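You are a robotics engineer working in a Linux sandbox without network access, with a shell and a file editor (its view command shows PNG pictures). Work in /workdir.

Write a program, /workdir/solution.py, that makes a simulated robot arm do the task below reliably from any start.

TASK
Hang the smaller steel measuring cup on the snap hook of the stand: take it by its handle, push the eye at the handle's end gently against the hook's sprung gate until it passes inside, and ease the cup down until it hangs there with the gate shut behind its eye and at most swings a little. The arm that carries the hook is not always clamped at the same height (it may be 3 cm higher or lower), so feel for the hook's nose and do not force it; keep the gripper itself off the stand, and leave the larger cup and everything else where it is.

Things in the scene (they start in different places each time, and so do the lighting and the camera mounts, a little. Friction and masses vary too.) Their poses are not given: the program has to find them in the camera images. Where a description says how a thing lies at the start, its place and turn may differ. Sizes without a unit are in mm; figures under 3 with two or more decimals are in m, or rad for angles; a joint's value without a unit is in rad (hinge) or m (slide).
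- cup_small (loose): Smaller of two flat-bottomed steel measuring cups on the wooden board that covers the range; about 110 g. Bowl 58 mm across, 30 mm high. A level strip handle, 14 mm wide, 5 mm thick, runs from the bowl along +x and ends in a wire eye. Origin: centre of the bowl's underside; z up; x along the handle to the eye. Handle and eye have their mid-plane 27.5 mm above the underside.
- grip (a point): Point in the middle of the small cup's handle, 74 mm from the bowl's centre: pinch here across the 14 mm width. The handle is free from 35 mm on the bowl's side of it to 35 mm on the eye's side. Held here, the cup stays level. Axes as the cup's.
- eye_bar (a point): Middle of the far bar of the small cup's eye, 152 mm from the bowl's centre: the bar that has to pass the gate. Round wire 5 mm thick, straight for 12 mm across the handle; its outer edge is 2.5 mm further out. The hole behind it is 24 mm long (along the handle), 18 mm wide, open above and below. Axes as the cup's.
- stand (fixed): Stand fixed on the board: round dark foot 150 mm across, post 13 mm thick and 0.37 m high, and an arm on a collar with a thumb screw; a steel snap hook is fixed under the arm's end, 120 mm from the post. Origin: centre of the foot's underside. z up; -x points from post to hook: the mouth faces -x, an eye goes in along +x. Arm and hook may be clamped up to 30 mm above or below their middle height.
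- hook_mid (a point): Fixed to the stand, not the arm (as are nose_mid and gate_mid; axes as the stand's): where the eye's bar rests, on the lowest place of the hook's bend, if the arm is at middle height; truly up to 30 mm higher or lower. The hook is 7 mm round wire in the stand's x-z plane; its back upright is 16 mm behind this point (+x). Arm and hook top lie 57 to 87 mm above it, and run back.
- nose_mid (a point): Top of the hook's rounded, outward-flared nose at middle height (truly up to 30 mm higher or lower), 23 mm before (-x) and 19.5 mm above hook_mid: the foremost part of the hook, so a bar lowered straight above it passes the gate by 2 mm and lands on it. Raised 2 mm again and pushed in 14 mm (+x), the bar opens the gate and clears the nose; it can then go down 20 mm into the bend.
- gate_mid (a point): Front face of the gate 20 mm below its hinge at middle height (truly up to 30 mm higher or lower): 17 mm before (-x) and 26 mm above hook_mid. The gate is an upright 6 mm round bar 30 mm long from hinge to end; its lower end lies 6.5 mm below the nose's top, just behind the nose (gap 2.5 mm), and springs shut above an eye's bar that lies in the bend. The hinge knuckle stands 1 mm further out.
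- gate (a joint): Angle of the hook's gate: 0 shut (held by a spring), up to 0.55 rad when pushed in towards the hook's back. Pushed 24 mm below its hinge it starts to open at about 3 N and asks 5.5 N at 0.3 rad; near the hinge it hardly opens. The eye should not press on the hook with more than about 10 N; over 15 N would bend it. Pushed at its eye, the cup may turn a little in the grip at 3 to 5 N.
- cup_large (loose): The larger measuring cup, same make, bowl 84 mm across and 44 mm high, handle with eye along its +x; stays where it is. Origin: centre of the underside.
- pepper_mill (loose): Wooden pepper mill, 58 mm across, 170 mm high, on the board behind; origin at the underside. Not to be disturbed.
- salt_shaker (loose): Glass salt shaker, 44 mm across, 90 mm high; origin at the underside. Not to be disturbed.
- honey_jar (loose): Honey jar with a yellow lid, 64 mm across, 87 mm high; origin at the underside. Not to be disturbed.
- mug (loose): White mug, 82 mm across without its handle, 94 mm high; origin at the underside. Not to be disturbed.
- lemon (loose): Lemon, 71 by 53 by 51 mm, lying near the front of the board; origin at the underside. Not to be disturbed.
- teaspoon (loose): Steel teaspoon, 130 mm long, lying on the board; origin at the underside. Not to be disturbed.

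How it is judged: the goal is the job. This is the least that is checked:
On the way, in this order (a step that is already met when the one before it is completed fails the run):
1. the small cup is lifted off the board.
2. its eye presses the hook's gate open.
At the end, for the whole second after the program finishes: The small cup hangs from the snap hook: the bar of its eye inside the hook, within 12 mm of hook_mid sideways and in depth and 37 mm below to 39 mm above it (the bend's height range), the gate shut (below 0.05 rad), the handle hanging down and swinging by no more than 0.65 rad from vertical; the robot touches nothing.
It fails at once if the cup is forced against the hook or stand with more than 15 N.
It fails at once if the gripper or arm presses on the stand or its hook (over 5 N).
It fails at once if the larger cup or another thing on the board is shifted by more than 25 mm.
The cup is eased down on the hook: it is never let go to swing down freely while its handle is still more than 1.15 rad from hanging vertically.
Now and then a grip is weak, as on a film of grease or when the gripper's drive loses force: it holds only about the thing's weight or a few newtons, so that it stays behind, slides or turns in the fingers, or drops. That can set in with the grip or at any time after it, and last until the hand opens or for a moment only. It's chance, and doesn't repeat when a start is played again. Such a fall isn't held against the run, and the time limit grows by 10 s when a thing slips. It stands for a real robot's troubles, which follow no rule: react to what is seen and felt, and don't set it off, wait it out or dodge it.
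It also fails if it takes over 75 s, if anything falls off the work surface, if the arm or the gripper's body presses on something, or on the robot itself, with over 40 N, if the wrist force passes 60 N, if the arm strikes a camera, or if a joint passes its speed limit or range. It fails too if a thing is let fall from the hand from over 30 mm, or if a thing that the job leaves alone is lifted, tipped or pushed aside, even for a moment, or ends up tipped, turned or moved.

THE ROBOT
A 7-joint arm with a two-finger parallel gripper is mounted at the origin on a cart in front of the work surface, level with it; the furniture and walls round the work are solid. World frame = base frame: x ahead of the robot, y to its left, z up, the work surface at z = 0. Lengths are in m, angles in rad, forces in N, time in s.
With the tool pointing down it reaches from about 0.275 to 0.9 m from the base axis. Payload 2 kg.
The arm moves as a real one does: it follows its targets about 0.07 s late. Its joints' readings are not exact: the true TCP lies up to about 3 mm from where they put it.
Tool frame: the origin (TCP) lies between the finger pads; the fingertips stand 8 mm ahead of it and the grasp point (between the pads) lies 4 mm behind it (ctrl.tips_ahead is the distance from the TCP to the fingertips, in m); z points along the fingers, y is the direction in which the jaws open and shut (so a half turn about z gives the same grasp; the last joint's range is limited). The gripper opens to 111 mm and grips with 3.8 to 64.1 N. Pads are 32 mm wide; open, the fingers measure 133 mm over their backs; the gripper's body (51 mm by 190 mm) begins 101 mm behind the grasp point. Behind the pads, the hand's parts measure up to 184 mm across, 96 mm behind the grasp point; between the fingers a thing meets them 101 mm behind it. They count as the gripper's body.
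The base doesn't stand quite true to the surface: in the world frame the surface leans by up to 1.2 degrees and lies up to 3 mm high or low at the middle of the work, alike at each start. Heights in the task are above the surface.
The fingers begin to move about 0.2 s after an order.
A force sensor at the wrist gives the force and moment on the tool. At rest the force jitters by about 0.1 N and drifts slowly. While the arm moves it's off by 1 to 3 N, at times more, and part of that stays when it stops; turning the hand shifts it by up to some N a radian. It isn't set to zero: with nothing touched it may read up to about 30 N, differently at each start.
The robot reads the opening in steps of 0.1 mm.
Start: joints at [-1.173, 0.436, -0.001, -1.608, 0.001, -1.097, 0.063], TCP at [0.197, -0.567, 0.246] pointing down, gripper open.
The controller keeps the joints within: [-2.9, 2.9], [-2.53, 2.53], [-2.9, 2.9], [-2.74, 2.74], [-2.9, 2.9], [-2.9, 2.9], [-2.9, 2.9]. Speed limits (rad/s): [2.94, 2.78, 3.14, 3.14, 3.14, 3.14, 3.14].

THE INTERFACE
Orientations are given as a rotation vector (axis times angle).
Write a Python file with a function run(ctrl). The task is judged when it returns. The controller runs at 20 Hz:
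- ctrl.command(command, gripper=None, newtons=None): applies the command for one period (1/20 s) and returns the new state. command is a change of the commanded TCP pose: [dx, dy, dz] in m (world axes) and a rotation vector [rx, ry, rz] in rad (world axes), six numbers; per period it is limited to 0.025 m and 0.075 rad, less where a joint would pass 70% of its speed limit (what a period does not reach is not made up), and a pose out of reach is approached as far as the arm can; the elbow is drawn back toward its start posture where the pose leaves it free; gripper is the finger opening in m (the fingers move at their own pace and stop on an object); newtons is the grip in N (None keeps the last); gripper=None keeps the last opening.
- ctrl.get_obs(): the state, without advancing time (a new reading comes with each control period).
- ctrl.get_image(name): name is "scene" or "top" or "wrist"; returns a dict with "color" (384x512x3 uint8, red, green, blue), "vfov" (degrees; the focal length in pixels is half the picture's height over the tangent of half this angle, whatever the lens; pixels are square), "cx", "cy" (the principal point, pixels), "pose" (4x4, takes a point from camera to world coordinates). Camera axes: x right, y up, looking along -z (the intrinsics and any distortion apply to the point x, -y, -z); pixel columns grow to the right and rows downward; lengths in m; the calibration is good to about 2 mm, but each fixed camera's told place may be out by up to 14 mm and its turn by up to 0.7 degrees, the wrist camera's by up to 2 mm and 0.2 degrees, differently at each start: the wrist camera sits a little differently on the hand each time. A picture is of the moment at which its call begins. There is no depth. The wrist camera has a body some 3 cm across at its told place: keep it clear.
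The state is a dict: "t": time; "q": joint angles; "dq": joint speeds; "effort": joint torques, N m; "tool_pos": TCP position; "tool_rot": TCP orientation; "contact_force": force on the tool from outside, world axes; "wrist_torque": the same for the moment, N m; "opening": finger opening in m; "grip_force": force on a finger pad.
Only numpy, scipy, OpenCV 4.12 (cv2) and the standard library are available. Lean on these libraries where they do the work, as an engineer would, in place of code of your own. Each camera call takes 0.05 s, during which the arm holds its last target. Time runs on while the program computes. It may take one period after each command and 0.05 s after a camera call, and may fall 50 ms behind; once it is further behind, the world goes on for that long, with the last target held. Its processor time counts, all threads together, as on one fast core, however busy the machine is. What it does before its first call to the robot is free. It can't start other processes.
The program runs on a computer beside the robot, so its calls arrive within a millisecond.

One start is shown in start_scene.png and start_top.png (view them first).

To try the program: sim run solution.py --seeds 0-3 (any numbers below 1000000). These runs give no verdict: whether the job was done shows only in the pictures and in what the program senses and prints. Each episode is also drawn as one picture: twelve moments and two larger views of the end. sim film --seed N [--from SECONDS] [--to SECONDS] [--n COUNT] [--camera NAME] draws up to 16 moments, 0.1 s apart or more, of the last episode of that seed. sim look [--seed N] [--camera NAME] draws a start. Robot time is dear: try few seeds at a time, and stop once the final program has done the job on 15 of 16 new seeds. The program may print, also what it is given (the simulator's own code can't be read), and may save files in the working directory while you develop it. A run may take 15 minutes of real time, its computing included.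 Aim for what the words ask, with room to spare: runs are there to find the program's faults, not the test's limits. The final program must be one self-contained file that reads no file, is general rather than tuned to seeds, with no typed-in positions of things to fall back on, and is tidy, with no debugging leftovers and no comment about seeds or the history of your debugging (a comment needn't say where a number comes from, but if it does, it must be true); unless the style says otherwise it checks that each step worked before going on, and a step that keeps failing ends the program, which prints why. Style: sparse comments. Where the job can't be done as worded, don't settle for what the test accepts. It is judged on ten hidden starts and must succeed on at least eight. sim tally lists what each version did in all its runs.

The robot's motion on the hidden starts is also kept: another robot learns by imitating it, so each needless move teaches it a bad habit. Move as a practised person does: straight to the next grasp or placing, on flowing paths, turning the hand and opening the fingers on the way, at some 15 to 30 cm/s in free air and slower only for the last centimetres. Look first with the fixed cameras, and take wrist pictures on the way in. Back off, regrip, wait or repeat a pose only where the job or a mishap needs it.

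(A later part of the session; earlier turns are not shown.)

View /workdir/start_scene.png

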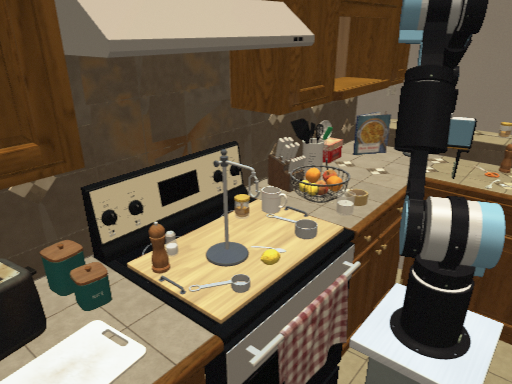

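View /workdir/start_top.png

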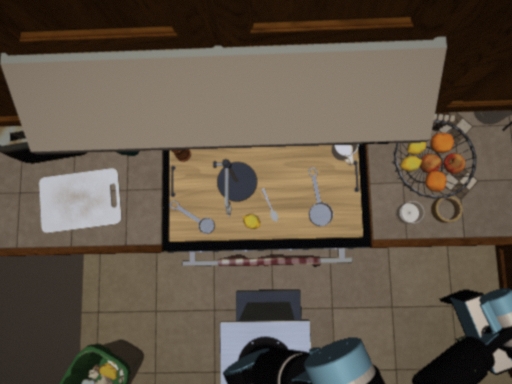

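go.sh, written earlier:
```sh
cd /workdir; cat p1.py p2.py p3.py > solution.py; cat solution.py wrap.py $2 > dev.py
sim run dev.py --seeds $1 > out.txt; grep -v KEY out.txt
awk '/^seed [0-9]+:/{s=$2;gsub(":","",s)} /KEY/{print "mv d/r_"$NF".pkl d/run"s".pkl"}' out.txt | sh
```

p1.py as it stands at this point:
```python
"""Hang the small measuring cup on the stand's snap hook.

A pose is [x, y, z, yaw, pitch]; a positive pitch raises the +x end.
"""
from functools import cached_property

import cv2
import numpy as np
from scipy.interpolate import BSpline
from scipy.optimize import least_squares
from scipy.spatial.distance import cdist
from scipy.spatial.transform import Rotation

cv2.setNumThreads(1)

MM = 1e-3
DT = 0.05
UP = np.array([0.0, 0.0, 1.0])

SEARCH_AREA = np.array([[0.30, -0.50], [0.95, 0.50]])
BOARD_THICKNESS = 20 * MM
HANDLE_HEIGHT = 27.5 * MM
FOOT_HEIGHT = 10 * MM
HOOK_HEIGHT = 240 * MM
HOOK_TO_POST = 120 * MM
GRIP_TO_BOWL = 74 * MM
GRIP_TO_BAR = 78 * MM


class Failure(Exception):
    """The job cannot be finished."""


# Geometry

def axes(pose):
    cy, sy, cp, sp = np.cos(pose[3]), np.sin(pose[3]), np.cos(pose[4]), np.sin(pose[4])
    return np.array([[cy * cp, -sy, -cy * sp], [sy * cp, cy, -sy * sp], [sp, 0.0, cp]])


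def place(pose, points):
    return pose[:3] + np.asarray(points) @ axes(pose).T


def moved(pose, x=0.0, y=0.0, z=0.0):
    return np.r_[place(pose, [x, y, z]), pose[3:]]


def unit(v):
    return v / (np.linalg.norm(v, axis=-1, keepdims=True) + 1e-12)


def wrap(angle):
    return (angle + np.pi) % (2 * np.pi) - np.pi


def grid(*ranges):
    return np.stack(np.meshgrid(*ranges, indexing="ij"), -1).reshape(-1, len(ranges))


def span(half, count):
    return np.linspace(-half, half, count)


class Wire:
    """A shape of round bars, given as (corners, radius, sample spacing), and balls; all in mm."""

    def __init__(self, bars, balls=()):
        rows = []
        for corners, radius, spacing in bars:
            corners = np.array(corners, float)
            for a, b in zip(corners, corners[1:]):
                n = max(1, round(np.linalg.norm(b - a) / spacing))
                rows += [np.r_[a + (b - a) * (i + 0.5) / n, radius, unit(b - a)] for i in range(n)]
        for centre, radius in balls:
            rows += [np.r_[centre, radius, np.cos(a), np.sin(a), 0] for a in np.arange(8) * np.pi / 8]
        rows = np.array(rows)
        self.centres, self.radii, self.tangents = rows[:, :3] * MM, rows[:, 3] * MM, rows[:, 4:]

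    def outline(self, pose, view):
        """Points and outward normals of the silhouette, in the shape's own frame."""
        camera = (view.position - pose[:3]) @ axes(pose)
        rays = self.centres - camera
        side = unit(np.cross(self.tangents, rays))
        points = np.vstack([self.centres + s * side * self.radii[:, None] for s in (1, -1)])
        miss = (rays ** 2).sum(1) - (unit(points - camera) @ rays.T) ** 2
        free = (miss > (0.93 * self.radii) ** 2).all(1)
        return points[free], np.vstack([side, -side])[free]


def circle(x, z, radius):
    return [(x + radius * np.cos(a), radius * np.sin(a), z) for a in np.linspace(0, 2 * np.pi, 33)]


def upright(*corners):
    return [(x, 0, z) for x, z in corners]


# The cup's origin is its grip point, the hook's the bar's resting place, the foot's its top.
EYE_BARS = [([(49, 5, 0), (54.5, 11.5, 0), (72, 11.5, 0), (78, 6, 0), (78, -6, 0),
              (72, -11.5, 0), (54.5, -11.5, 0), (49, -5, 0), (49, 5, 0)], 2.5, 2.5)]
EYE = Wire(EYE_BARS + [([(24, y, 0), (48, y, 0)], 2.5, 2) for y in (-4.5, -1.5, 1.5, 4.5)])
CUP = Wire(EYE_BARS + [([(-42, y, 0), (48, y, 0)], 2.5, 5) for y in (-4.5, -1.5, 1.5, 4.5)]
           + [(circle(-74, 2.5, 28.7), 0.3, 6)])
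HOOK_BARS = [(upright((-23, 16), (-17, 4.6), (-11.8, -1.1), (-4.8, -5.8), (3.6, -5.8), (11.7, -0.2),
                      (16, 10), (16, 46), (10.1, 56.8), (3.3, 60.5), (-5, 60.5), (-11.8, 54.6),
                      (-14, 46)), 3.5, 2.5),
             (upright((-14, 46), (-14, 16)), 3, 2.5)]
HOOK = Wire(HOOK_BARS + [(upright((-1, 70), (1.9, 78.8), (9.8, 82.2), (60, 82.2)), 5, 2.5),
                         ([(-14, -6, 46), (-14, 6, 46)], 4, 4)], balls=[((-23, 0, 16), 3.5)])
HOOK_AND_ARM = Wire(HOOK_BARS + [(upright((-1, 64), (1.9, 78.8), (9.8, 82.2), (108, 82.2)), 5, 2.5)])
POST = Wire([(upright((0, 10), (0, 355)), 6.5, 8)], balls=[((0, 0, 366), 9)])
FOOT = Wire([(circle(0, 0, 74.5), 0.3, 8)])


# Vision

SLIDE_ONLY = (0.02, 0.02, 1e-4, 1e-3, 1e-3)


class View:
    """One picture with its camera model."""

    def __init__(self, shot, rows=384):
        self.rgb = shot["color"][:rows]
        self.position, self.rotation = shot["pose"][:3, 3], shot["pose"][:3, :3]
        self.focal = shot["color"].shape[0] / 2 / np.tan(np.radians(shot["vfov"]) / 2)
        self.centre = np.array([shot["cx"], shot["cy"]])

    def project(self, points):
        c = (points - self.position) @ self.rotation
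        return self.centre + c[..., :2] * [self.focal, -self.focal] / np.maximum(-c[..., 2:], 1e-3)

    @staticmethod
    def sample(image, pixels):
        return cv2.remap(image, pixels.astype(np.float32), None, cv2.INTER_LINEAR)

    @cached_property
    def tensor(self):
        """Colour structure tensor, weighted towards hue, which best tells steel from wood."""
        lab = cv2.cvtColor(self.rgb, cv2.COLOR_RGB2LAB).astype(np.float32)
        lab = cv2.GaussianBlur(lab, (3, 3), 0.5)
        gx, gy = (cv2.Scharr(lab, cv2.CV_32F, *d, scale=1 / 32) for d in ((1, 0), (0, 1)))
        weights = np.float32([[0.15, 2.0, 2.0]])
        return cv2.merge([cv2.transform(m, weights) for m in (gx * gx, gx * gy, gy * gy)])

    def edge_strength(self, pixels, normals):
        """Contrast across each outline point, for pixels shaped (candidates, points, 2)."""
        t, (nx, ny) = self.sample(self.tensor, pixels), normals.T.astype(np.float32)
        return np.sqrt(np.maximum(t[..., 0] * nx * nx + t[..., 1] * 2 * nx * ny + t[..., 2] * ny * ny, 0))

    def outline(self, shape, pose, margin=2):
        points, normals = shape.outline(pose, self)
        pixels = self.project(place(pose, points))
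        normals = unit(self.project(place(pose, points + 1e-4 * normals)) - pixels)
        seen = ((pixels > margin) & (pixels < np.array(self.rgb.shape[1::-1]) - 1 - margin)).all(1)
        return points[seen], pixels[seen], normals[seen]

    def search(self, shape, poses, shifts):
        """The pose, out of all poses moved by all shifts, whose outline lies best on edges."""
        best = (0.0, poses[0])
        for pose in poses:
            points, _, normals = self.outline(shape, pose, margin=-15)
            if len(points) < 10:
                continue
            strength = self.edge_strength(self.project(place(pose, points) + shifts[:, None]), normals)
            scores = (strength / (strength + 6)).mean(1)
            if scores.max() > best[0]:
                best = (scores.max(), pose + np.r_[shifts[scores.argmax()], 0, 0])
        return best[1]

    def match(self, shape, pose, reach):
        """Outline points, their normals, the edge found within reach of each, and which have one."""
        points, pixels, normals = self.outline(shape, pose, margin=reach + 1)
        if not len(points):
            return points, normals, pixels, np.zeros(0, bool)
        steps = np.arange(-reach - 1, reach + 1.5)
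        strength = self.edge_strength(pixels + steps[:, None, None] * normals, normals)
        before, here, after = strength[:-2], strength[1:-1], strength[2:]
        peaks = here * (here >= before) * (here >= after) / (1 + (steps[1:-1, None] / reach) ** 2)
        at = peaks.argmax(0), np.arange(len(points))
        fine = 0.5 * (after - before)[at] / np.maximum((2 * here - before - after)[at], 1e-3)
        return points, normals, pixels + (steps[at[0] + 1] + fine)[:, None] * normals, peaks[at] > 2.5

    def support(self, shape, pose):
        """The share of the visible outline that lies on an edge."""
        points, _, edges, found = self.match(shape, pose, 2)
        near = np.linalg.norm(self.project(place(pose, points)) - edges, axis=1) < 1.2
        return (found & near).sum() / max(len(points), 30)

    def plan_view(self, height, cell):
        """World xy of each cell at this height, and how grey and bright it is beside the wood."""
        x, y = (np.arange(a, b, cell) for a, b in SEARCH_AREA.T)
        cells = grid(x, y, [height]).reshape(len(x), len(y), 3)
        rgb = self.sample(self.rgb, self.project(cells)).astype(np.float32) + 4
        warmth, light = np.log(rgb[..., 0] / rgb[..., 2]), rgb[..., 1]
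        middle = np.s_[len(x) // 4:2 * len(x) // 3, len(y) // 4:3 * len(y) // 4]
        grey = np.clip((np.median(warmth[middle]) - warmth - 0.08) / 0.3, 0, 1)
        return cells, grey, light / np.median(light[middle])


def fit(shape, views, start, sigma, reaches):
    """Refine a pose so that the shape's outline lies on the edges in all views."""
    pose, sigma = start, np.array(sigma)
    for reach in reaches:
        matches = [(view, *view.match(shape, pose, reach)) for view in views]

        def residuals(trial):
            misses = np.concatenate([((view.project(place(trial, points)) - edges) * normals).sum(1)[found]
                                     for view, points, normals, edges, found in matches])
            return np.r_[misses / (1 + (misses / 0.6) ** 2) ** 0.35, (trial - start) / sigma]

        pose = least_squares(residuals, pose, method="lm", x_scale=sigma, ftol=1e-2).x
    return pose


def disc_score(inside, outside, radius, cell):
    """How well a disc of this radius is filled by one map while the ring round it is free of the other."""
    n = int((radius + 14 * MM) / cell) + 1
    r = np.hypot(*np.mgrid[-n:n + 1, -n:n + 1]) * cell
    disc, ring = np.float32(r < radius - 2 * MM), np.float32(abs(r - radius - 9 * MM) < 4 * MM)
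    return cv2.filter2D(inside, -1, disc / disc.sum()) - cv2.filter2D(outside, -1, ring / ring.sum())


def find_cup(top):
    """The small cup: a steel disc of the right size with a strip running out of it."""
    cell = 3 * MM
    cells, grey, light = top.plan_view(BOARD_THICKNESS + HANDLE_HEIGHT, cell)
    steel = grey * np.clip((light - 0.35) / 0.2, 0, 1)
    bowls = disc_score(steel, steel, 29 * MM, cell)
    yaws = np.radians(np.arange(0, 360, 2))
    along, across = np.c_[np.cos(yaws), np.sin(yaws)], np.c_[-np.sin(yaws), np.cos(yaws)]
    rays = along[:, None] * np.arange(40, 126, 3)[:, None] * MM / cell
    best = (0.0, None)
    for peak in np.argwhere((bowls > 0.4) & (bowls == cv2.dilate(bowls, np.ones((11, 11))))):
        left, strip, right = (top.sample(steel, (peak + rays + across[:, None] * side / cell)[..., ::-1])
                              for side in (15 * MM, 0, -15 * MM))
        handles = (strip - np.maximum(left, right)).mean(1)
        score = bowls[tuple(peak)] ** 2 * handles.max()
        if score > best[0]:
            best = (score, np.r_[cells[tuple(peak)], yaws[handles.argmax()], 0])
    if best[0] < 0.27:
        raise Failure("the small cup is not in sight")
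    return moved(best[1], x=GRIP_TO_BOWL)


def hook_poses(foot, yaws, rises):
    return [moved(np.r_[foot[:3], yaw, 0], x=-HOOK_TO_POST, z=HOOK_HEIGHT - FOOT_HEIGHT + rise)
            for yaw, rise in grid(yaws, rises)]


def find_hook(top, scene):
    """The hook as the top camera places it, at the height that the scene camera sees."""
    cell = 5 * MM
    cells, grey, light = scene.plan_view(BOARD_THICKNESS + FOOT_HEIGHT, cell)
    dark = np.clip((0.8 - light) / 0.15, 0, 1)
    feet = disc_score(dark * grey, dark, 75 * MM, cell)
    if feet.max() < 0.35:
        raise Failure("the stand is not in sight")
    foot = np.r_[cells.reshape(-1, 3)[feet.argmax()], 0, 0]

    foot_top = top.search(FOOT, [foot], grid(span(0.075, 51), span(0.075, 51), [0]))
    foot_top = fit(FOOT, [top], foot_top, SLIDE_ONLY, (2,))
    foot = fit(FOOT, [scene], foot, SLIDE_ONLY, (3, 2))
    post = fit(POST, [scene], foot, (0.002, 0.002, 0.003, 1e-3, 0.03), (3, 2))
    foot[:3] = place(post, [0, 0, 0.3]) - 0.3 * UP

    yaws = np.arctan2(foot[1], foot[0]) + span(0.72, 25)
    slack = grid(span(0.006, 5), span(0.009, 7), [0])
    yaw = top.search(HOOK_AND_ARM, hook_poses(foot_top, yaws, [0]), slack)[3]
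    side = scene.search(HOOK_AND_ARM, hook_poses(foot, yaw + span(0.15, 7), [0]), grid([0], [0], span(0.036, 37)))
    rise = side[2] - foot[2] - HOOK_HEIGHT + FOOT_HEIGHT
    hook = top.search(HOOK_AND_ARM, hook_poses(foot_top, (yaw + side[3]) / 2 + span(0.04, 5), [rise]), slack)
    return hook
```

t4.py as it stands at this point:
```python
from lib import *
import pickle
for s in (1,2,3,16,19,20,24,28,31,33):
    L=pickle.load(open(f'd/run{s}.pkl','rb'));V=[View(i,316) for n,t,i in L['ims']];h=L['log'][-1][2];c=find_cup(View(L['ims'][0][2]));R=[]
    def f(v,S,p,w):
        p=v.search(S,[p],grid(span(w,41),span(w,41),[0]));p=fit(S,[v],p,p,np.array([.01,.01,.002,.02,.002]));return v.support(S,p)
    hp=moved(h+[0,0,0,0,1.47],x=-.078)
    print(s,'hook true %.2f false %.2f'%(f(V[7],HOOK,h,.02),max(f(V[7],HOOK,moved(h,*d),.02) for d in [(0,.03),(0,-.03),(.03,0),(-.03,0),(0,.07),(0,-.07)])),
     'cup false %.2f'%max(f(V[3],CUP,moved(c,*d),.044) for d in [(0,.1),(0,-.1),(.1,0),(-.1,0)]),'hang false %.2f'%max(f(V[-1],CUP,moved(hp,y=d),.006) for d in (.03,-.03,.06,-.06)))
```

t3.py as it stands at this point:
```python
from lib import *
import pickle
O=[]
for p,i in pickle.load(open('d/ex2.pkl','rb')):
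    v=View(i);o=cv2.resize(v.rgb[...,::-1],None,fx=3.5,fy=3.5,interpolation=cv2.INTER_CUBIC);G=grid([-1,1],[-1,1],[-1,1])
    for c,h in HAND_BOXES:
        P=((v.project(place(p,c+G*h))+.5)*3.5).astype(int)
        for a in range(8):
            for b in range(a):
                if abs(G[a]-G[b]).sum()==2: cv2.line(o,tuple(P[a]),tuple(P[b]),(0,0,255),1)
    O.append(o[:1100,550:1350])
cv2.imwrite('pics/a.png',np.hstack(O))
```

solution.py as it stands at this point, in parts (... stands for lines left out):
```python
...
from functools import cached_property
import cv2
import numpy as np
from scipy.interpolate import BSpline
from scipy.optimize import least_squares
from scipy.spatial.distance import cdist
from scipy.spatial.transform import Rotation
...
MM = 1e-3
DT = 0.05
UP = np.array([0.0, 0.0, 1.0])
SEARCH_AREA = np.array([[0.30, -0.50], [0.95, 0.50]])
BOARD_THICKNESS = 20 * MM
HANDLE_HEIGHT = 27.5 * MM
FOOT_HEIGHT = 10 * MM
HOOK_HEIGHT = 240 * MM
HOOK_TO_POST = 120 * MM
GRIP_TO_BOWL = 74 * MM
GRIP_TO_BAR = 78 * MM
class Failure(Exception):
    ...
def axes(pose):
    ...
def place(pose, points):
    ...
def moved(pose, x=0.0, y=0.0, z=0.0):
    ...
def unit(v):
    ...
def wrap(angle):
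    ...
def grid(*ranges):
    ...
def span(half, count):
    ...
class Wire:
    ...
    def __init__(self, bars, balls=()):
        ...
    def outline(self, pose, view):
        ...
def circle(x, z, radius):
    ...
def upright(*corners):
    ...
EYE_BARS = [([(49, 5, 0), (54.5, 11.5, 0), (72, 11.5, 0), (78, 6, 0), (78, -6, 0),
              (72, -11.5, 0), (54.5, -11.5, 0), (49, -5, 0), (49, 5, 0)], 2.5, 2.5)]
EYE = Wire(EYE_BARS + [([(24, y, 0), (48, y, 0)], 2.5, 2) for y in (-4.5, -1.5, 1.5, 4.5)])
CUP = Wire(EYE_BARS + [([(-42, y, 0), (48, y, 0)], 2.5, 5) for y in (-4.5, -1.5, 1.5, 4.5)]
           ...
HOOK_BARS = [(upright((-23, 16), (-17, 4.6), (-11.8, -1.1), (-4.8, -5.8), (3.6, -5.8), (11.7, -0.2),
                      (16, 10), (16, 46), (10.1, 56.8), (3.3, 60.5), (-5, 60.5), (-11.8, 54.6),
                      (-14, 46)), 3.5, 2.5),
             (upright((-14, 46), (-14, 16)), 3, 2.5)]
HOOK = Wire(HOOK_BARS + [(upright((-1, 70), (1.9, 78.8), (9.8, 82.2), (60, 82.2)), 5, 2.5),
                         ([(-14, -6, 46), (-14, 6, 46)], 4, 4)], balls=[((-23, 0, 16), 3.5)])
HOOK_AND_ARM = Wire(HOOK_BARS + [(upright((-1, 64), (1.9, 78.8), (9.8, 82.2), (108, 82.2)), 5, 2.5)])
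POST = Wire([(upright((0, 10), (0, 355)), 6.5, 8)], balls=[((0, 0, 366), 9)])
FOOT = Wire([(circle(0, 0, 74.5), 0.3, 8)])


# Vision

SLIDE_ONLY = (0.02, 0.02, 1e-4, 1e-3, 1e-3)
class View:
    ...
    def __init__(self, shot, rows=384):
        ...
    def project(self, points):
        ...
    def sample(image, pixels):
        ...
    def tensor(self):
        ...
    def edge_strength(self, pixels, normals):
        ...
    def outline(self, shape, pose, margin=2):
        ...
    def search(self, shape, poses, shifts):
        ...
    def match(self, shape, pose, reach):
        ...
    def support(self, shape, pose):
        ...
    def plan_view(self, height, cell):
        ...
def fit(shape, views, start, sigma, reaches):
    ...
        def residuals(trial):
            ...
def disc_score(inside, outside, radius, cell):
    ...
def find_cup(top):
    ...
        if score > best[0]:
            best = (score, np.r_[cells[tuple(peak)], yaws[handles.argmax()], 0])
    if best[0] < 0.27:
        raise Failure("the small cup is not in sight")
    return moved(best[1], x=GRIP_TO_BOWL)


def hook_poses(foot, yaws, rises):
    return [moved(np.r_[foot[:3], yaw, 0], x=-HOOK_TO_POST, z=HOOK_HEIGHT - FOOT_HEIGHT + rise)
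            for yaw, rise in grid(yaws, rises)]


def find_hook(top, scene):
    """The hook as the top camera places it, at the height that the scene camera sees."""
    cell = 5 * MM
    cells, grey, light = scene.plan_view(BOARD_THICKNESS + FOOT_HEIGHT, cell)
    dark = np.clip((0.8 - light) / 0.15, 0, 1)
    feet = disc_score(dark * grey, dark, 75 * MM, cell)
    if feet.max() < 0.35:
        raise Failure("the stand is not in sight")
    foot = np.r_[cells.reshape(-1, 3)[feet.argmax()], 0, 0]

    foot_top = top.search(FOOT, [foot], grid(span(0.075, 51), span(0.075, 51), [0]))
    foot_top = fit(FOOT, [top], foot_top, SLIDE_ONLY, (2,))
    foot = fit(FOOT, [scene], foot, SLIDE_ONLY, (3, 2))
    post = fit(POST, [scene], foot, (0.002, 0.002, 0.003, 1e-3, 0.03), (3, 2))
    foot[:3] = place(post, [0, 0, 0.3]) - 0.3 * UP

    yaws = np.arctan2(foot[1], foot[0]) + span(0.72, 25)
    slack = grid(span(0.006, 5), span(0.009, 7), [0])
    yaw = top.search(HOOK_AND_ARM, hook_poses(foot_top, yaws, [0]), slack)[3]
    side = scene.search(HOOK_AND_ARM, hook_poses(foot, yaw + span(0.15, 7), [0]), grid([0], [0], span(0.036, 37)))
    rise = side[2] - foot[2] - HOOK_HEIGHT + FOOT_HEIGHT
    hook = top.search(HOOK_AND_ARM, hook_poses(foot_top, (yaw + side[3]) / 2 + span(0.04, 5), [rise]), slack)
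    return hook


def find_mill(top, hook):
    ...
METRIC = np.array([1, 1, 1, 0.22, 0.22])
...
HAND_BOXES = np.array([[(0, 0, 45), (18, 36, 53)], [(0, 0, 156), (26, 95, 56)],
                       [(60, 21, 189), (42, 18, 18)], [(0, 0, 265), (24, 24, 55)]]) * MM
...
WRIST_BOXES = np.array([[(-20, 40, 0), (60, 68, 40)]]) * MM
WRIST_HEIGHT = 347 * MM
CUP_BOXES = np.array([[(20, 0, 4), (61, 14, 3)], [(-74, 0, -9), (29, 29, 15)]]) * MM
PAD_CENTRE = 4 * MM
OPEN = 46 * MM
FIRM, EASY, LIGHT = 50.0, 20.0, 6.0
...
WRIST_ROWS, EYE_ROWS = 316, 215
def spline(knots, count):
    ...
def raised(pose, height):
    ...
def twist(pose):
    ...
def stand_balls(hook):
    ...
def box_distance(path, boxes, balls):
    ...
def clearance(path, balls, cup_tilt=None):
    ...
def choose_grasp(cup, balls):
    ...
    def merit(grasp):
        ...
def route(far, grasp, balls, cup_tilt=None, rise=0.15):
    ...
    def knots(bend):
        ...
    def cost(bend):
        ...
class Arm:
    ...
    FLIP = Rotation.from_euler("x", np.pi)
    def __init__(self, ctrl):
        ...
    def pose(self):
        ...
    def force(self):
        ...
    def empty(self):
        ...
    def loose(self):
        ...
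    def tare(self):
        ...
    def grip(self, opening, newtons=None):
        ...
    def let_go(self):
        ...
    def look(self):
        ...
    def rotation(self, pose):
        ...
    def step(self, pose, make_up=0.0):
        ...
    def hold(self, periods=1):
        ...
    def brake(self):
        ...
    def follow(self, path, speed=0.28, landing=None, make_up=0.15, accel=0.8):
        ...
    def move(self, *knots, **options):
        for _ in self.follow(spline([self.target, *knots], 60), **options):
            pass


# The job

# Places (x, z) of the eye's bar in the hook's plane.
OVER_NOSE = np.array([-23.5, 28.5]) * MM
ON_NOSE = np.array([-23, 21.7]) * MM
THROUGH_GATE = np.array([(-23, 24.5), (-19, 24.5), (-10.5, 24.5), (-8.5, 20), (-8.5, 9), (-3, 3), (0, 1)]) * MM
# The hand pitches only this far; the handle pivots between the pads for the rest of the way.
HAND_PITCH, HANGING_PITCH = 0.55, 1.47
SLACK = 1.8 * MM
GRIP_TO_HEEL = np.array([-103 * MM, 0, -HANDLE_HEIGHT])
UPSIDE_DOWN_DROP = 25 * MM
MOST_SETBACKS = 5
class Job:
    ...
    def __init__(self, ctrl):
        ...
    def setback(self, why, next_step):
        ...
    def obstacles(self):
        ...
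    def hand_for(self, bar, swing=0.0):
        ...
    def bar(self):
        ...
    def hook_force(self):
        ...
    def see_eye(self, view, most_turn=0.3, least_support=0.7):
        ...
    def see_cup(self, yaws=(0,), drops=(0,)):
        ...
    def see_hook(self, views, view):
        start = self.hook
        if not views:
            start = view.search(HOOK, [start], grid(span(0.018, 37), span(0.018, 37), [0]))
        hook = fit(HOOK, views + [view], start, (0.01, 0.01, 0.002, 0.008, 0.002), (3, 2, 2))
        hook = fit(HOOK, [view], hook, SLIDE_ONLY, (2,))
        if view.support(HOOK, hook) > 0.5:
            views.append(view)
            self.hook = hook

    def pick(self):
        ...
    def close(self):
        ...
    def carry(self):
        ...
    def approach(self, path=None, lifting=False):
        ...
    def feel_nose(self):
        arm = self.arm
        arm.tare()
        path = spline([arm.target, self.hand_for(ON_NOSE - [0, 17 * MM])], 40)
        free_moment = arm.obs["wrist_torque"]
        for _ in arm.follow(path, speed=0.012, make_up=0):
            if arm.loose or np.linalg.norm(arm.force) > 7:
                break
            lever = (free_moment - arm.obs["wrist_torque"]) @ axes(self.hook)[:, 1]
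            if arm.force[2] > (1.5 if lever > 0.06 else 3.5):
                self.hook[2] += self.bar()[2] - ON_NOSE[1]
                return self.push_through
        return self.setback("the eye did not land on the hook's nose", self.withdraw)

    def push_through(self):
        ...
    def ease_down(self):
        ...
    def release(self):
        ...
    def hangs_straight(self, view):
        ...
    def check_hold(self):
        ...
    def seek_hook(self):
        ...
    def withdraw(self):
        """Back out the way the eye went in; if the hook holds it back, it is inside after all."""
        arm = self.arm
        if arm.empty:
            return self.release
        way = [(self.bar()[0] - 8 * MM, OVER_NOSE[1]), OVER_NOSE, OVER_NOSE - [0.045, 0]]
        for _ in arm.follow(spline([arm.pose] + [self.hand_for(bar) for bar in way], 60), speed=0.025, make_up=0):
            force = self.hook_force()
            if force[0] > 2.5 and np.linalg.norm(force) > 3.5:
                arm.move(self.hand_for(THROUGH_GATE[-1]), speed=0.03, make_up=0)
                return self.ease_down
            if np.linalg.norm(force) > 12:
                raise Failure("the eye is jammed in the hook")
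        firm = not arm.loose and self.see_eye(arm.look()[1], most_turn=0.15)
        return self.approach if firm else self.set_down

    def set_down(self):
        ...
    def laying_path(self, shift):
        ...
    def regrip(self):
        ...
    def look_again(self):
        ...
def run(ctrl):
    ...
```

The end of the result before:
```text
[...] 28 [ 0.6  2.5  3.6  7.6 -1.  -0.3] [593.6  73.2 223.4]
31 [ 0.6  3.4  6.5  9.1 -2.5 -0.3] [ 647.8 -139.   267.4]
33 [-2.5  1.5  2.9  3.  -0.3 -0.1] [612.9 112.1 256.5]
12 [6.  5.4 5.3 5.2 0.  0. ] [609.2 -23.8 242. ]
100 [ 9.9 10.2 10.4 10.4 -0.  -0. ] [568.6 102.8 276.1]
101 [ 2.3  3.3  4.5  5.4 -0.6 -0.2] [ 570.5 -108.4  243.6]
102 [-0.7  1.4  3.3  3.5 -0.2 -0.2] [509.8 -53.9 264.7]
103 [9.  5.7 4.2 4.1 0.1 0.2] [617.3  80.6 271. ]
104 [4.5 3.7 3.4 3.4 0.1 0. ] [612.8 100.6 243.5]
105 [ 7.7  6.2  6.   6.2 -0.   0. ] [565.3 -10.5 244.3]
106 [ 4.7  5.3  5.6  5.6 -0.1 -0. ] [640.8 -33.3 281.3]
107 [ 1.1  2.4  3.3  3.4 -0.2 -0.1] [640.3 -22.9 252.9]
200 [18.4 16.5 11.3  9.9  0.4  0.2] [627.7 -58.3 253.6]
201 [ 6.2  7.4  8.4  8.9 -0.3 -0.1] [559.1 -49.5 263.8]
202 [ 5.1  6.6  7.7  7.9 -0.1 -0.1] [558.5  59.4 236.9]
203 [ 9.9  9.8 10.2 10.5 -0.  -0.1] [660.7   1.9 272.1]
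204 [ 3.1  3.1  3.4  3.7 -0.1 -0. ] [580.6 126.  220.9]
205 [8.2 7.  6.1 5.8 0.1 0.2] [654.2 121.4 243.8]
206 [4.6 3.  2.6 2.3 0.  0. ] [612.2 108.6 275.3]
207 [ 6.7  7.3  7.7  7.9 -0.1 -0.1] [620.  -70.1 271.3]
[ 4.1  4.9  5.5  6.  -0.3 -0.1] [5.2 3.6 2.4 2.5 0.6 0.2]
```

```bash
cd /workdir; cat > t7.py <<'E'
import pickle
src=open('p1.py').read().replace("    return hook\n","    K.update(locals());return hook\n");K={};exec(src)
np.set_printoptions(precision=1,suppress=True,linewidth=200)
O=[];A=[]
for s in [1,2,3,16,20,24,28,31,33,12,0,4,7,8,9]+list(range(100,108))+list(range(200,208)):
    L=pickle.load(open(f'd/run{s}.pkl','rb'));top,sc=[View(i) for n,t,i in L['ims'][:2]];tr=L['log'][-1][2];h=find_hook(top,sc)
    e=(place(K['side'],[0,0,0])-tr[:3])*1e3;A.append((h-tr)[2]*1e3);print(s,A[-1].round(1),'post z',(K['foot'][2]*1e3-30).round(1),'scene xy err',e[:2])
    if s in(200,100,203,16,2,103):
        u,v=sc.project(K['foot'][:3]).astype(int);o=cv2.resize(sc.rgb[v-115:v+15,u-28:u+44,::-1],None,fx=4.6,fy=4.6,interpolation=cv2.INTER_CUBIC)
        for S,p in((POST,K['post']),(HOOK_AND_ARM,K['side'])):
            for q in sc.outline(S,p)[1]: cv2.circle(o,tuple(((q-[u-28,v-115]+.5)*4.6).astype(int)),0,(0,0,255))
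        O.append(o)
print(np.mean(A),np.std(A));cv2.imwrite('pics/a.png',np.hstack(O))
E
python3 t7.py
```

View /workdir/pics/a.png

```text
1 0.6 post z -1.4 scene xy err [-6.4 13.4]
2 -6.6 post z 0.9 scene xy err [-22.8  30.2]
3 4.1 post z -2.2 scene xy err [ 8.8 -4. ]
16 -6.9 post z 2.0 scene xy err [-25.4  28.5]
20 2.9 post z 3.1 scene xy err [  5.4 -35.9]
24 7.4 post z -5.1 scene xy err [3.6 5.6]
28 0.6 post z 2.1 scene xy err [-30.3  39.5]
31 0.6 post z -1.5 scene xy err [10.1  0.5]
33 -2.5 post z -1.9 scene xy err [-20.2 -12.2]
12 6.0 post z -0.8 scene xy err [  2.1 -14.3]
0 4.8 post z -1.5 scene xy err [-18.4   0.4]
4 8.6 post z -3.4 scene xy err [ 2.6 -9.9]
7 2.9 post z -1.4 scene xy err [-23.6   8. ]
8 2.5 post z 1.9 scene xy err [ 21.6 -29.8]
9 6.3 post z -5.1 scene xy err [-17.6  13.4]
100 9.9 post z 0.2 scene xy err [ 13.1 -21. ]
101 2.3 post z -3.3 scene xy err [16.3 11.3]
102 -0.7 post z -1.0 scene xy err [-15.2  18.6]
103 9.0 post z -3.9 scene xy err [-4.2 -7.9]
104 4.5 post z -4.5 scene xy err [ 6.5 -6.2]
105 7.7 post z -0.8 scene xy err [  8.1 -11.1]
106 4.7 post z -0.4 scene xy err [ 15.  -15.4]
107 1.1 post z -2.4 scene xy err [3.3 2.1]
200 18.4 post z -1.7 scene xy err [ 26.4 -38.4]
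201 6.2 post z -0.6 scene xy err [ 0.2 -9.9]
202 5.1 post z -3.3 scene xy err [4.4 3.2]
203 9.9 post z -0.2 scene xy err [ 26.2 -18.3]
204 3.1 post z -4.0 scene xy err [-19.9  -5.5]
205 8.2 post z -4.7 scene xy err [-1.7 -1.9]
206 4.6 post z -4.2 scene xy err [-19.2  -0.7]
207 6.7 post z 2.5 scene xy err [ -1.6 -39. ]
4.258683936910575 4.864794222476207
```

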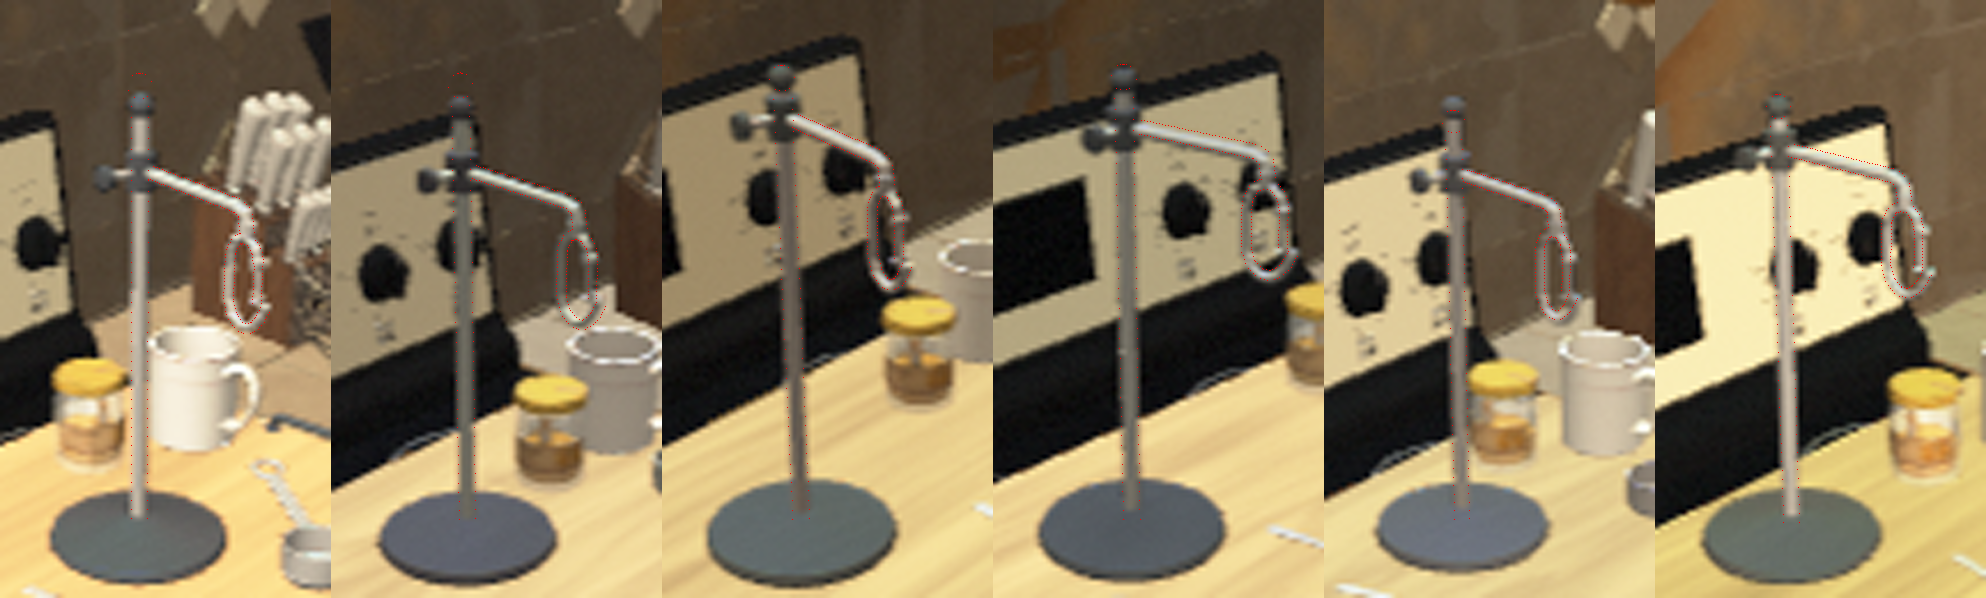

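```bash
cd /workdir; python3 - <<'E'
s=open('p1.py').read()
a=s.index('    foot = np.r_[cells.reshape');
s=s[:a]+'''    seen = np.r_[cells.reshape(-1, 3)[feet.argmax()], 0, 0]
    seen = fit(FOOT, [scene], seen, SLIDE_ONLY, (3, 2))
    foot = top.search(FOOT, [seen], grid(span(0.084, 57), span(0.084, 57), [0]))
    foot = fit(FOOT, [top], foot, SLIDE_ONLY, (2,))

    # The slanting scene camera judges distance badly, so it is re-aimed at the top camera's foot.
    scene.centre += scene.project(seen[:3]) - scene.project(foot[:3])
    post = fit(POST, [scene], foot, (0.002, 0.002, 1e-4, 1e-3, 0.03), (3, 2))
    below_collar = place(post, 0.3 * UP) - 0.3 * UP

    yaws = np.arctan2(foot[1], foot[0]) + span(0.72, 25)
    slack = grid(span(0.006, 5), span(0.009, 7), [0])
    yaw = top.search(HOOK_AND_ARM, hook_poses(foot, yaws, 0), slack)[3]
    side = scene.search(HOOK_AND_ARM, hook_poses(below_collar, yaw + span(0.15, 7), 0), grid([0], [0], span(0.04, 41)))
    rise = side[2] - BOARD_THICKNESS - HOOK_HEIGHT
    hook = top.search(HOOK_AND_ARM, hook_poses(foot, (yaw + side[3]) / 2 + span(0.04, 5), rise), slack)
    return hook
'''
s=s.replace("def hook_poses(foot, yaws, rises):","def hook_poses(foot, yaws, rise):").replace(" + rise)\n            for yaw, rise in grid(yaws, rises)]"," + rise) for yaw in yaws]").replace(", 6.5, 8)], balls=[((0, 0, 366), 9)])",", 6.5, 8)])")
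open('p1.py','w').write(s)
s=open('p3.py').read()
s=s.replace("(0.01, 0.01, 0.002, 0.008, 0.002)","(0.01, 0.01, 0.005 if views else 0.002, 0.008, 0.002)").replace("[-23.5, 28.5]","[-23.2, 26]").replace("ON_NOSE - [0, 17 * MM]","ON_NOSE - [0, 22 * MM]")
s=s.replace("way = [(self.bar()[0] - 8 * MM, OVER_NOSE[1]), OVER_NOSE, OVER_NOSE - [0.045, 0]]","way = [(x, OVER_NOSE[1] + 4 * MM) for x in (self.bar()[0] - 8 * MM, OVER_NOSE[0], OVER_NOSE[0] - 0.045)]")
open('p3.py','w').write(s)
E
python3 t7.py | awk '{printf "%s:%s  ",$1,$2}'; echo
python3 - <<'E'
s=open('/workdir/p1.py').read()
s=s.replace("    hook = top.search(HOOK_AND_ARM, hook_poses(foot, (yaw","    return top.search(HOOK_AND_ARM, hook_poses(foot, (yaw").replace("slack)\n    return hook\n","slack)\n")
open('/workdir/p1.py','w').write(s)
E
bash go.sh 200,16 | grep -vE "picture|slow|printed" | cut -c1-170; sed -n '/^# The job/,$p' solution.py; awk 'length>120' solution.py
```

```text
1:-1.4  2:1.4  3:0.0  16:1.1  20:2.9  24:-0.7  28:0.5  31:0.6  33:-2.5  12:4.0  0:4.8  4:4.4  7:4.8  8:2.5  9:2.3  100:9.7  101:0.2  102:1.3  103:3.0  104:-1.7  105:5.6  106:4.6  107:-1.1  200:12.3  201:2.2  202:2.9  203:3.9  204:1.1  205:2.1  206:0.6  207:6.6  2.519341151143943:3.16380345889101  
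seed 200: ran (16.77 s, 0.12 s of it while the program computed)
  peaks (forces smoothed over 0.04 s; joint_speed as a share of its limit): {'wrist_N': 5.55, 'joint_speed': 0.38}
    pick         4.08 F4.6 dh [ 8.  15.6  0. ] held None [0.74, 0.99, 0.94]
    carry        9.12 F3.6 dh [ 1.9 -4.3 -2.4] held [-0.4 -0.   4.5  2.7  4.1] [0.99, 0.99, 0.82, 0.82, 0.87, 0.82, 0.82, 0.9, 0.91, 0.91, 0.82]
    feel_nose    10.53 F4.5 dh [  0.    0.  -10.4] held [-0.4 -0.   4.5  2.7  4.1] []
    push_through 11.93 F6.1 dh [0. 0. 0.] held [-0.5  0.   4.5  0.8  4.6] [0.72, 0.72]
    ease_down    14.57 F3.5 dh [0. 0. 0.] held [-0.5  0.   4.5  0.8  4.6] []
    hang pitch 1.45
    release      15.43 F5.6 dh [0. 0. 0.] held [-0.5  0.   4.5  0.8  4.6] [0.67]
    The cup hangs on the hook.
seed 16: ran (16.81 s, 0.11 s of it while the program computed)
  peaks (forces smoothed over 0.04 s; joint_speed as a share of its limit): {'wrist_N': 5.7, 'joint_speed': 0.38}
    pick         4.11 F5.9 dh [14.9 14.4  0. ] held None [0.73, 0.95, 0.89]
    carry        9.36 F7.5 dh [-0.8 -2.3  5.3] held [ 0.5 -0.4  4.7  2.7 55.7] [0.9, 0.9, 0.89, 0.89, 0.93, 0.83, 0.94, 0.82, 1.0, 1.0, 0.87]
    feel_nose    10.56 F5.1 dh [ 0.  0. -8.] held [ 0.5 -0.4  4.7  2.7 55.7] []
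    push_through 11.96 F6.1 dh [0. 0. 0.] held [ 0.4 -0.3  4.7 -2.3 55.3] [0.73, 0.73]
    ease_down    14.61 F3.6 dh [0. 0. 0.] held [ 0.4 -0.3  4.7 -2.3 55.3] []
    hang pitch 1.41
    release      15.46 F4.7 dh [0. 0. 0.] held [ 0.4 -0.3  4.7 -2.3 55.3] [0.74]
    The cup hangs on the hook.
2 run
# The job

# Places (x, z) of the eye's bar in the hook's plane.
OVER_NOSE = np.array([-23.2, 26]) * MM
ON_NOSE = np.array([-23, 21.7]) * MM
THROUGH_GATE = np.array([(-23, 24.5), (-19, 24.5), (-10.5, 24.5), (-8.5, 20), (-8.5, 9), (-3, 3), (0, 1)]) * MM
# The hand pitches only this far; the handle pivots between the pads for the rest of the way.
HAND_PITCH, HANGING_PITCH = 0.55, 1.47
SLACK = 1.8 * MM
GRIP_TO_HEEL = np.array([-103 * MM, 0, -HANDLE_HEIGHT])
UPSIDE_DOWN_DROP = 25 * MM
MOST_SETBACKS = 5


class Job:
    """Each step returns the step to take next, or None once the cup hangs."""

    def __init__(self, ctrl):
        self.ctrl = ctrl
        top = View(ctrl.get_image("top"))
        self.cup = find_cup(top)
        self.hook = find_hook(top, View(ctrl.get_image("scene")))
        self.mill = find_mill(top, self.hook)
        self.arm = Arm(ctrl)
        self.top_error = None
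        self.grasp = None
        self.held = None  # the cup's pose in the hand's frame
        self.setbacks = 0

    def setback(self, why, next_step):
        self.setbacks += 1
        if self.setbacks > MOST_SETBACKS:
            raise Failure(f"{why}, after {MOST_SETBACKS} earlier setbacks")
        print(f"{self.arm.obs['t']:.1f} s: {why}")
        return next_step

    def obstacles(self):
        return np.vstack([stand_balls(self.hook), self.mill])

    def hand_for(self, bar, swing=0.0):
        """The hand's pose that has the eye's bar at this place, with this share of the swing down done."""
        tilt = self.held[4] + swing * (HANGING_PITCH - HAND_PITCH - self.held[4])
        pitch = (1 - swing) * max(self.grasp[4], 0) + swing * HAND_PITCH
        hand = np.r_[place(self.hook, [bar[0], 0, bar[1]]), self.hook[3], pitch]
        return moved(hand, *-place(np.r_[self.held[:4], tilt], [GRIP_TO_BAR, 0, 0]))

    def bar(self):
        """Where the eye's bar is, in the hook's frame."""
        return (place(self.arm.pose, place(self.held, [GRIP_TO_BAR, 0, 0])) - self.hook[:3]) @ axes(self.hook)

    def hook_force(self):
        return self.arm.force @ axes(self.hook)

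    def see_eye(self, view, most_turn=0.3, least_support=0.7):
        """Measure the cup's pose in the hand; false if it is gone or has turned too far."""
        sigma = (0.003, 0.003, 0.0003, 0.01, 0.005)
        held = view.search(EYE, [self.held], grid(span(0.004, 9), span(0.004, 9), [0]))
        held = fit(EYE, [view], held, sigma, (2, 2))
        if view.support(EYE, held) < least_support + 0.15:
            turned = [self.held + [0, 0, 0, 0, turn] for turn in np.arange(-0.1, 0.51, 0.05)]
            held = view.search(EYE, turned, grid(span(0.01, 21), span(0.004, 9), [0]))
            held = fit(EYE, [view], held, sigma, (2, 2))
        if view.support(EYE, held) < least_support or abs(held[4] + self.grasp[4]) > most_turn:
            return False
        self.held = held
        return True

    def see_cup(self, yaws=(0,), drops=(0,)):
        """Refine the lying cup's pose from a wrist picture; false if it does not show there."""
        view = self.arm.look()[0]
        poses = [self.cup + [0, 0, -drop, yaw, 0] for drop, yaw in grid(drops, yaws)]
        cup = view.search(CUP, poses, grid(span(0.044, 45), span(0.044, 45), [0]))
        cup = fit(CUP, [view], cup, (0.02, 0.02, 0.0015, 0.05, 0.002), (4, 2, 2))
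        if view.support(CUP, cup) < 0.55:
            return False
        self.cup = cup
        return True

    def see_hook(self, views, view):
        start = self.hook
        if not views:
            start = view.search(HOOK, [start], grid(span(0.018, 37), span(0.018, 37), [0]))
        hook = fit(HOOK, views + [view], start, (0.01, 0.01, 0.005 if views else 0.002, 0.008, 0.002), (3, 2, 2))
        hook = fit(HOOK, [view], hook, SLIDE_ONLY, (2,))
        if view.support(HOOK, hook) > 0.5:
            views.append(view)
            self.hook = hook

    def pick(self):
        arm, rough, fallen = self.arm, self.cup, self.top_error is not None
        grasp = choose_grasp(rough, self.obstacles())
        path = route([arm.target], grasp, self.obstacles())
        seen, looks = False, [0.21, 0.12, 0.05]
        arm.grip(OPEN)
        for left in arm.follow(path, landing=(0.01 if fallen else 0.03, 2.5)):
            if looks and left < looks[0]:
                looks.pop(0)
                seen |= self.see_cup(drops=(0, UPSIDE_DOWN_DROP) if fallen and not seen else (0,))
                arm.zero = arm.obs["contact_force"]
                arm.correction = (self.cup - rough) * [1, 1, 1, 1, 0]
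                if arm.correction[2] < -0.6 * UPSIDE_DOWN_DROP:
                    # The handle lies on the board, so only the fingertips can have it.
                    arm.correction[2] += 10 * MM
                if not looks and not seen:
                    return self.setback("the wrist camera does not see the cup", self.look_again)
            elif not looks and arm.force[2] > 9:
                arm.step(raised(arm.pose, 0.5 * MM))
                if left > 5 * MM:
                    return self.setback("a finger came down on something", self.look_again)
                break
        if not fallen:
            self.top_error = (self.cup - rough)[:2]
            self.hook[:2] += self.top_error
            self.mill[:, :2] += self.top_error
        return self.close

    def close(self):
        arm = self.arm
        arm.grip(0.0, FIRM)
        for _ in range(16):
            arm.hold()
            if arm.obs["grip_force"] > 0.8 * FIRM:
                break
        if abs(arm.obs["opening"] - 14 * MM) > 3 * MM or arm.loose:
            return self.setback("the fingers have no firm hold on the handle", self.regrip)
        self.grasp = arm.target
        self.held = np.r_[(self.cup - arm.pose)[:3] @ axes(arm.pose) * [1, 0, 1], 0, -self.grasp[4]]
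        return self.carry

    def carry(self):
        goal = self.hand_for(OVER_NOSE)
        lead_in = [self.hand_for(OVER_NOSE + [-back, 4 * MM]) for back in (0.035, 0.07)]
        path = route([goal, *lead_in], self.grasp, self.obstacles(), self.held[4])
        return self.approach(path[::-1], lifting=True)

    def approach(self, path=None, lifting=False):
        """Bring the eye's bar over the nose, measuring both on the way."""
        arm, goal = self.arm, self.hand_for(OVER_NOSE)
        views, looks = [], [0.036, 0.02, 0.008]
        for left in arm.follow(spline([arm.target, goal], 60) if path is None else path, landing=(0.015, 2.0)):
            if arm.loose:
                arm.brake()
                return self.setback("the grip gave way", self.check_hold)
            if lifting and arm.pose[2] > self.grasp[2] + 0.016:
                lifting = False
                if not self.see_eye(arm.look()[1], most_turn=0.11):
                    return self.setback("the cup did not come up with the hand", self.set_down)
            elif looks and left < looks[0]:
                looks.pop(0)
                view, own_view = arm.look()
                if not self.see_eye(own_view):
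                    return self.setback("the cup slipped in the fingers", self.set_down)
                self.see_hook(views, view)
                if len(looks) < 2 and not views:
                    return self.setback("the wrist camera does not see the hook", self.seek_hook)
                arm.correction = self.hand_for(OVER_NOSE) - goal
        return self.feel_nose

    def feel_nose(self):
        arm = self.arm
        arm.tare()
        path = spline([arm.target, self.hand_for(ON_NOSE - [0, 22 * MM])], 40)
        free_moment = arm.obs["wrist_torque"]
        for _ in arm.follow(path, speed=0.012, make_up=0):
            if arm.loose or np.linalg.norm(arm.force) > 7:
                break
            lever = (free_moment - arm.obs["wrist_torque"]) @ axes(self.hook)[:, 1]
            if arm.force[2] > (1.5 if lever > 0.06 else 3.5):
                self.hook[2] += self.bar()[2] - ON_NOSE[1]
                return self.push_through
        return self.setback("the eye did not land on the hook's nose", self.withdraw)

    def push_through(self):
        arm, pressed = self.arm, False
        path = spline([arm.target] + [self.hand_for(bar) for bar in THROUGH_GATE], 60)
        for left in arm.follow(path, speed=0.03, make_up=0):
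            pressed |= self.hook_force()[0] < -2.2
            if left < 8 * MM and arm.force[2] > 2.5:
                break
            if arm.empty or np.linalg.norm(arm.force) > 8.5:
                return self.setback("the eye did not pass the gate", self.withdraw)
        sprung_shut = pressed and self.hook_force()[0] > -2.5
        if not (sprung_shut and self.see_eye(arm.look()[1], 0.45, 0.45) and self.bar()[0] > -10 * MM):
            return self.setback("the gate has not clearly shut behind the eye", self.withdraw)
        return self.ease_down

    def ease_down(self):
        """Swing the cup down round its bar, yielding to any pull or push along the handle."""
        arm, give = self.arm, 0.0
        shares = np.linspace(0, 1, 80)
        path = np.array([self.hand_for((0, SLACK * share), share) for share in shares])
        path += np.clip(1 - 6 * shares, 0, 1)[:, None] * (arm.target - path[0])
        for _ in arm.follow(path, speed=0.08, accel=0.12, make_up=0):
            if arm.empty:
                print("The handle slid out of the fingers on the way down.")
                break
            along = unit(self.hook[:3] - arm.pose[:3])
            arm.grip(0.0, EASY + (LIGHT - EASY) * max(along[2], 0))
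            pull = arm.force @ along
            give = np.clip(give + 0.1 * MM * (pull - np.clip(pull, -2, 2.5)), -8 * MM, 8 * MM)
            arm.correction = np.r_[give * along, 0, 0]
        return self.release

    def release(self):
        """Let go, draw back and see the cup hang; one that slid out is watched until it has calmed."""
        arm = self.arm
        needed = 5 if arm.empty else 1
        arm.let_go()
        arm.move(moved(arm.target, x=-0.03, z=0.045), speed=0.15)
        calm, still, view = 0, 0, arm.look()[0]
        for _ in range(50):
            calm = calm + 1 if self.hangs_straight(view) else 0
            if calm == needed:
                return None
            if still >= 3 and not calm:
                return self.setback("the cup is not to be seen on the hook", self.look_again)
            arm.hold(2)
            before, view = view, arm.look()[0]
            moving = (cv2.blur(cv2.absdiff(view.rgb, before.rgb), (5, 5)).max(2) > 30).sum() > 150
            still = 0 if moving else still + 1
        raise Failure("the cup is on the hook but still swings")

    def hangs_straight(self, view):
        poses = [moved(self.hook + [0, 0, 0, 0, HANGING_PITCH + swing], x=-GRIP_TO_BAR) for swing in span(0.21, 15)]
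        cup = view.search(CUP, poses, grid(span(0.004, 9), span(0.004, 9), [0]))
        cup = fit(CUP, [view], cup, (0.002, 0.002, 0.002, 0.1, 0.02), (3, 2))
        return view.support(CUP, cup) > 0.48

    # Recovery

    def check_hold(self):
        arm = self.arm
        if arm.loose or not self.see_eye(arm.look()[1]):
            return self.set_down
        lead_in = [self.hand_for(OVER_NOSE - [back, 0]) for back in (0.1, 0.05, 0)]
        path = spline([arm.target, *lead_in], 100)
        if arm.target[2] < self.grasp[2] + 0.1 or clearance(path[:60], self.obstacles(), self.held[4]).min() < 0.02:
            return self.set_down
        return self.approach(path)

    def seek_hook(self):
        """Look from higher up, where more of the stand is in the picture."""
        self.arm.move(self.hand_for(OVER_NOSE + [-0.03, 0.06]))
        view = self.arm.look()[0]
        self.hook = view.search(HOOK, [self.hook], grid(span(0.036, 49), span(0.036, 49), span(0.03, 5)))
        self.arm.move(self.hand_for(OVER_NOSE + [-0.045, 0.02]), self.hand_for(OVER_NOSE - [0.045, 0]))
        return self.approach

    def withdraw(self):
        """Back out the way the eye went in; if the hook holds it back, it is inside after all."""
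        arm = self.arm
        if arm.empty:
            return self.release
        way = [(x, OVER_NOSE[1] + 4 * MM) for x in (self.bar()[0] - 8 * MM, OVER_NOSE[0], OVER_NOSE[0] - 0.045)]
        for _ in arm.follow(spline([arm.pose] + [self.hand_for(bar) for bar in way], 60), speed=0.025, make_up=0):
            force = self.hook_force()
            if force[0] > 2.5 and np.linalg.norm(force) > 3.5:
                arm.move(self.hand_for(THROUGH_GATE[-1]), speed=0.03, make_up=0)
                return self.ease_down
            if np.linalg.norm(force) > 12:
                raise Failure("the eye is jammed in the hook")
        firm = not arm.loose and self.see_eye(arm.look()[1], most_turn=0.15)
        return self.approach if firm else self.set_down

    def set_down(self):
        """Put the cup back; one that dangles is stood on the far edge of its bowl and laid over."""
        arm, lay = self.arm, None
        if not arm.empty and arm.target[2] > self.grasp[2] + 0.07:
            lay = max((self.laying_path(shift) for shift in (0, 0.03, 0.06)),
                      key=lambda path: min(clearance(path, self.obstacles()).min(), 0.012))
            for _ in arm.follow(route([arm.target], lay[0], self.obstacles(), 1.3, rise=0.04), speed=0.22):
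                if arm.empty:
                    arm.brake()
                    break
        if arm.empty:
            return self.look_again
        arm.grip(0.0, LIGHT)
        arm.tare()
        for _ in arm.follow(spline([arm.target, self.grasp], 40) if lay is None else lay, speed=0.06, make_up=0):
            arm.correction[2] = np.clip(arm.correction[2] + 0.25 * MM * (arm.force[2] - 4), 0, 0.05)
        return self.regrip

    def laying_path(self, shift):
        level = np.r_[self.cup[:3], self.grasp[3], 0]
        heel = moved(level, *GRIP_TO_HEEL + [shift, 0, 0])
        grips = [place(heel + [0, 0, 0, 0, tilt], -GRIP_TO_HEEL) for tilt in np.linspace(1.3, 0, 10)]
        grips.insert(0, grips[0] + 0.04 * UP)
        return spline([self.grasp + np.r_[grip - level[:3], 0, 0] for grip in grips], 80)

    def regrip(self):
        arm = self.arm
        arm.let_go()
        arm.hold(3)
        seen = self.see_cup(yaws=span(0.1, 5))
        offset = (self.cup - arm.pose)[:3] @ axes(arm.pose)
        if not seen or abs(offset[1]) > 14 * MM:
            return self.look_again
        yaw = arm.target[3] + wrap(self.cup[3] - arm.target[3])
        grasp = moved(np.r_[self.cup[:3], yaw, arm.target[4]], z=-PAD_CENTRE)
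        # Never lower than the fingertips' reach to the board allows.
        grasp[2] = max(grasp[2], min(arm.target[2], BOARD_THICKNESS + 15 * MM))
        arm.move(grasp, speed=0.1)
        return self.close

    def look_again(self):
        """Take the hand out of the top camera's way and find the cup afresh."""
        arm = self.arm
        arm.let_go()
        aside = np.r_[0.34 * unit(arm.target[:2]), 0.25, arm.target[3] - twist(arm.target), 0]
        rise = np.clip(0.2 - arm.target[2], 0.01, 0.15)
        for _ in arm.follow(route([aside], arm.target, self.obstacles(), rise=rise)[::-1]):
            pass
        self.cup = find_cup(View(self.ctrl.get_image("top")))
        if self.top_error is not None:
            self.cup[:2] += self.top_error
        return self.pick


def run(ctrl):
    try:
        step = Job(ctrl).pick
        while step:
            step = step()
        print("The cup hangs on the hook.")
    except Failure as failure:
        print(f"Stopped: {failure}.")
```

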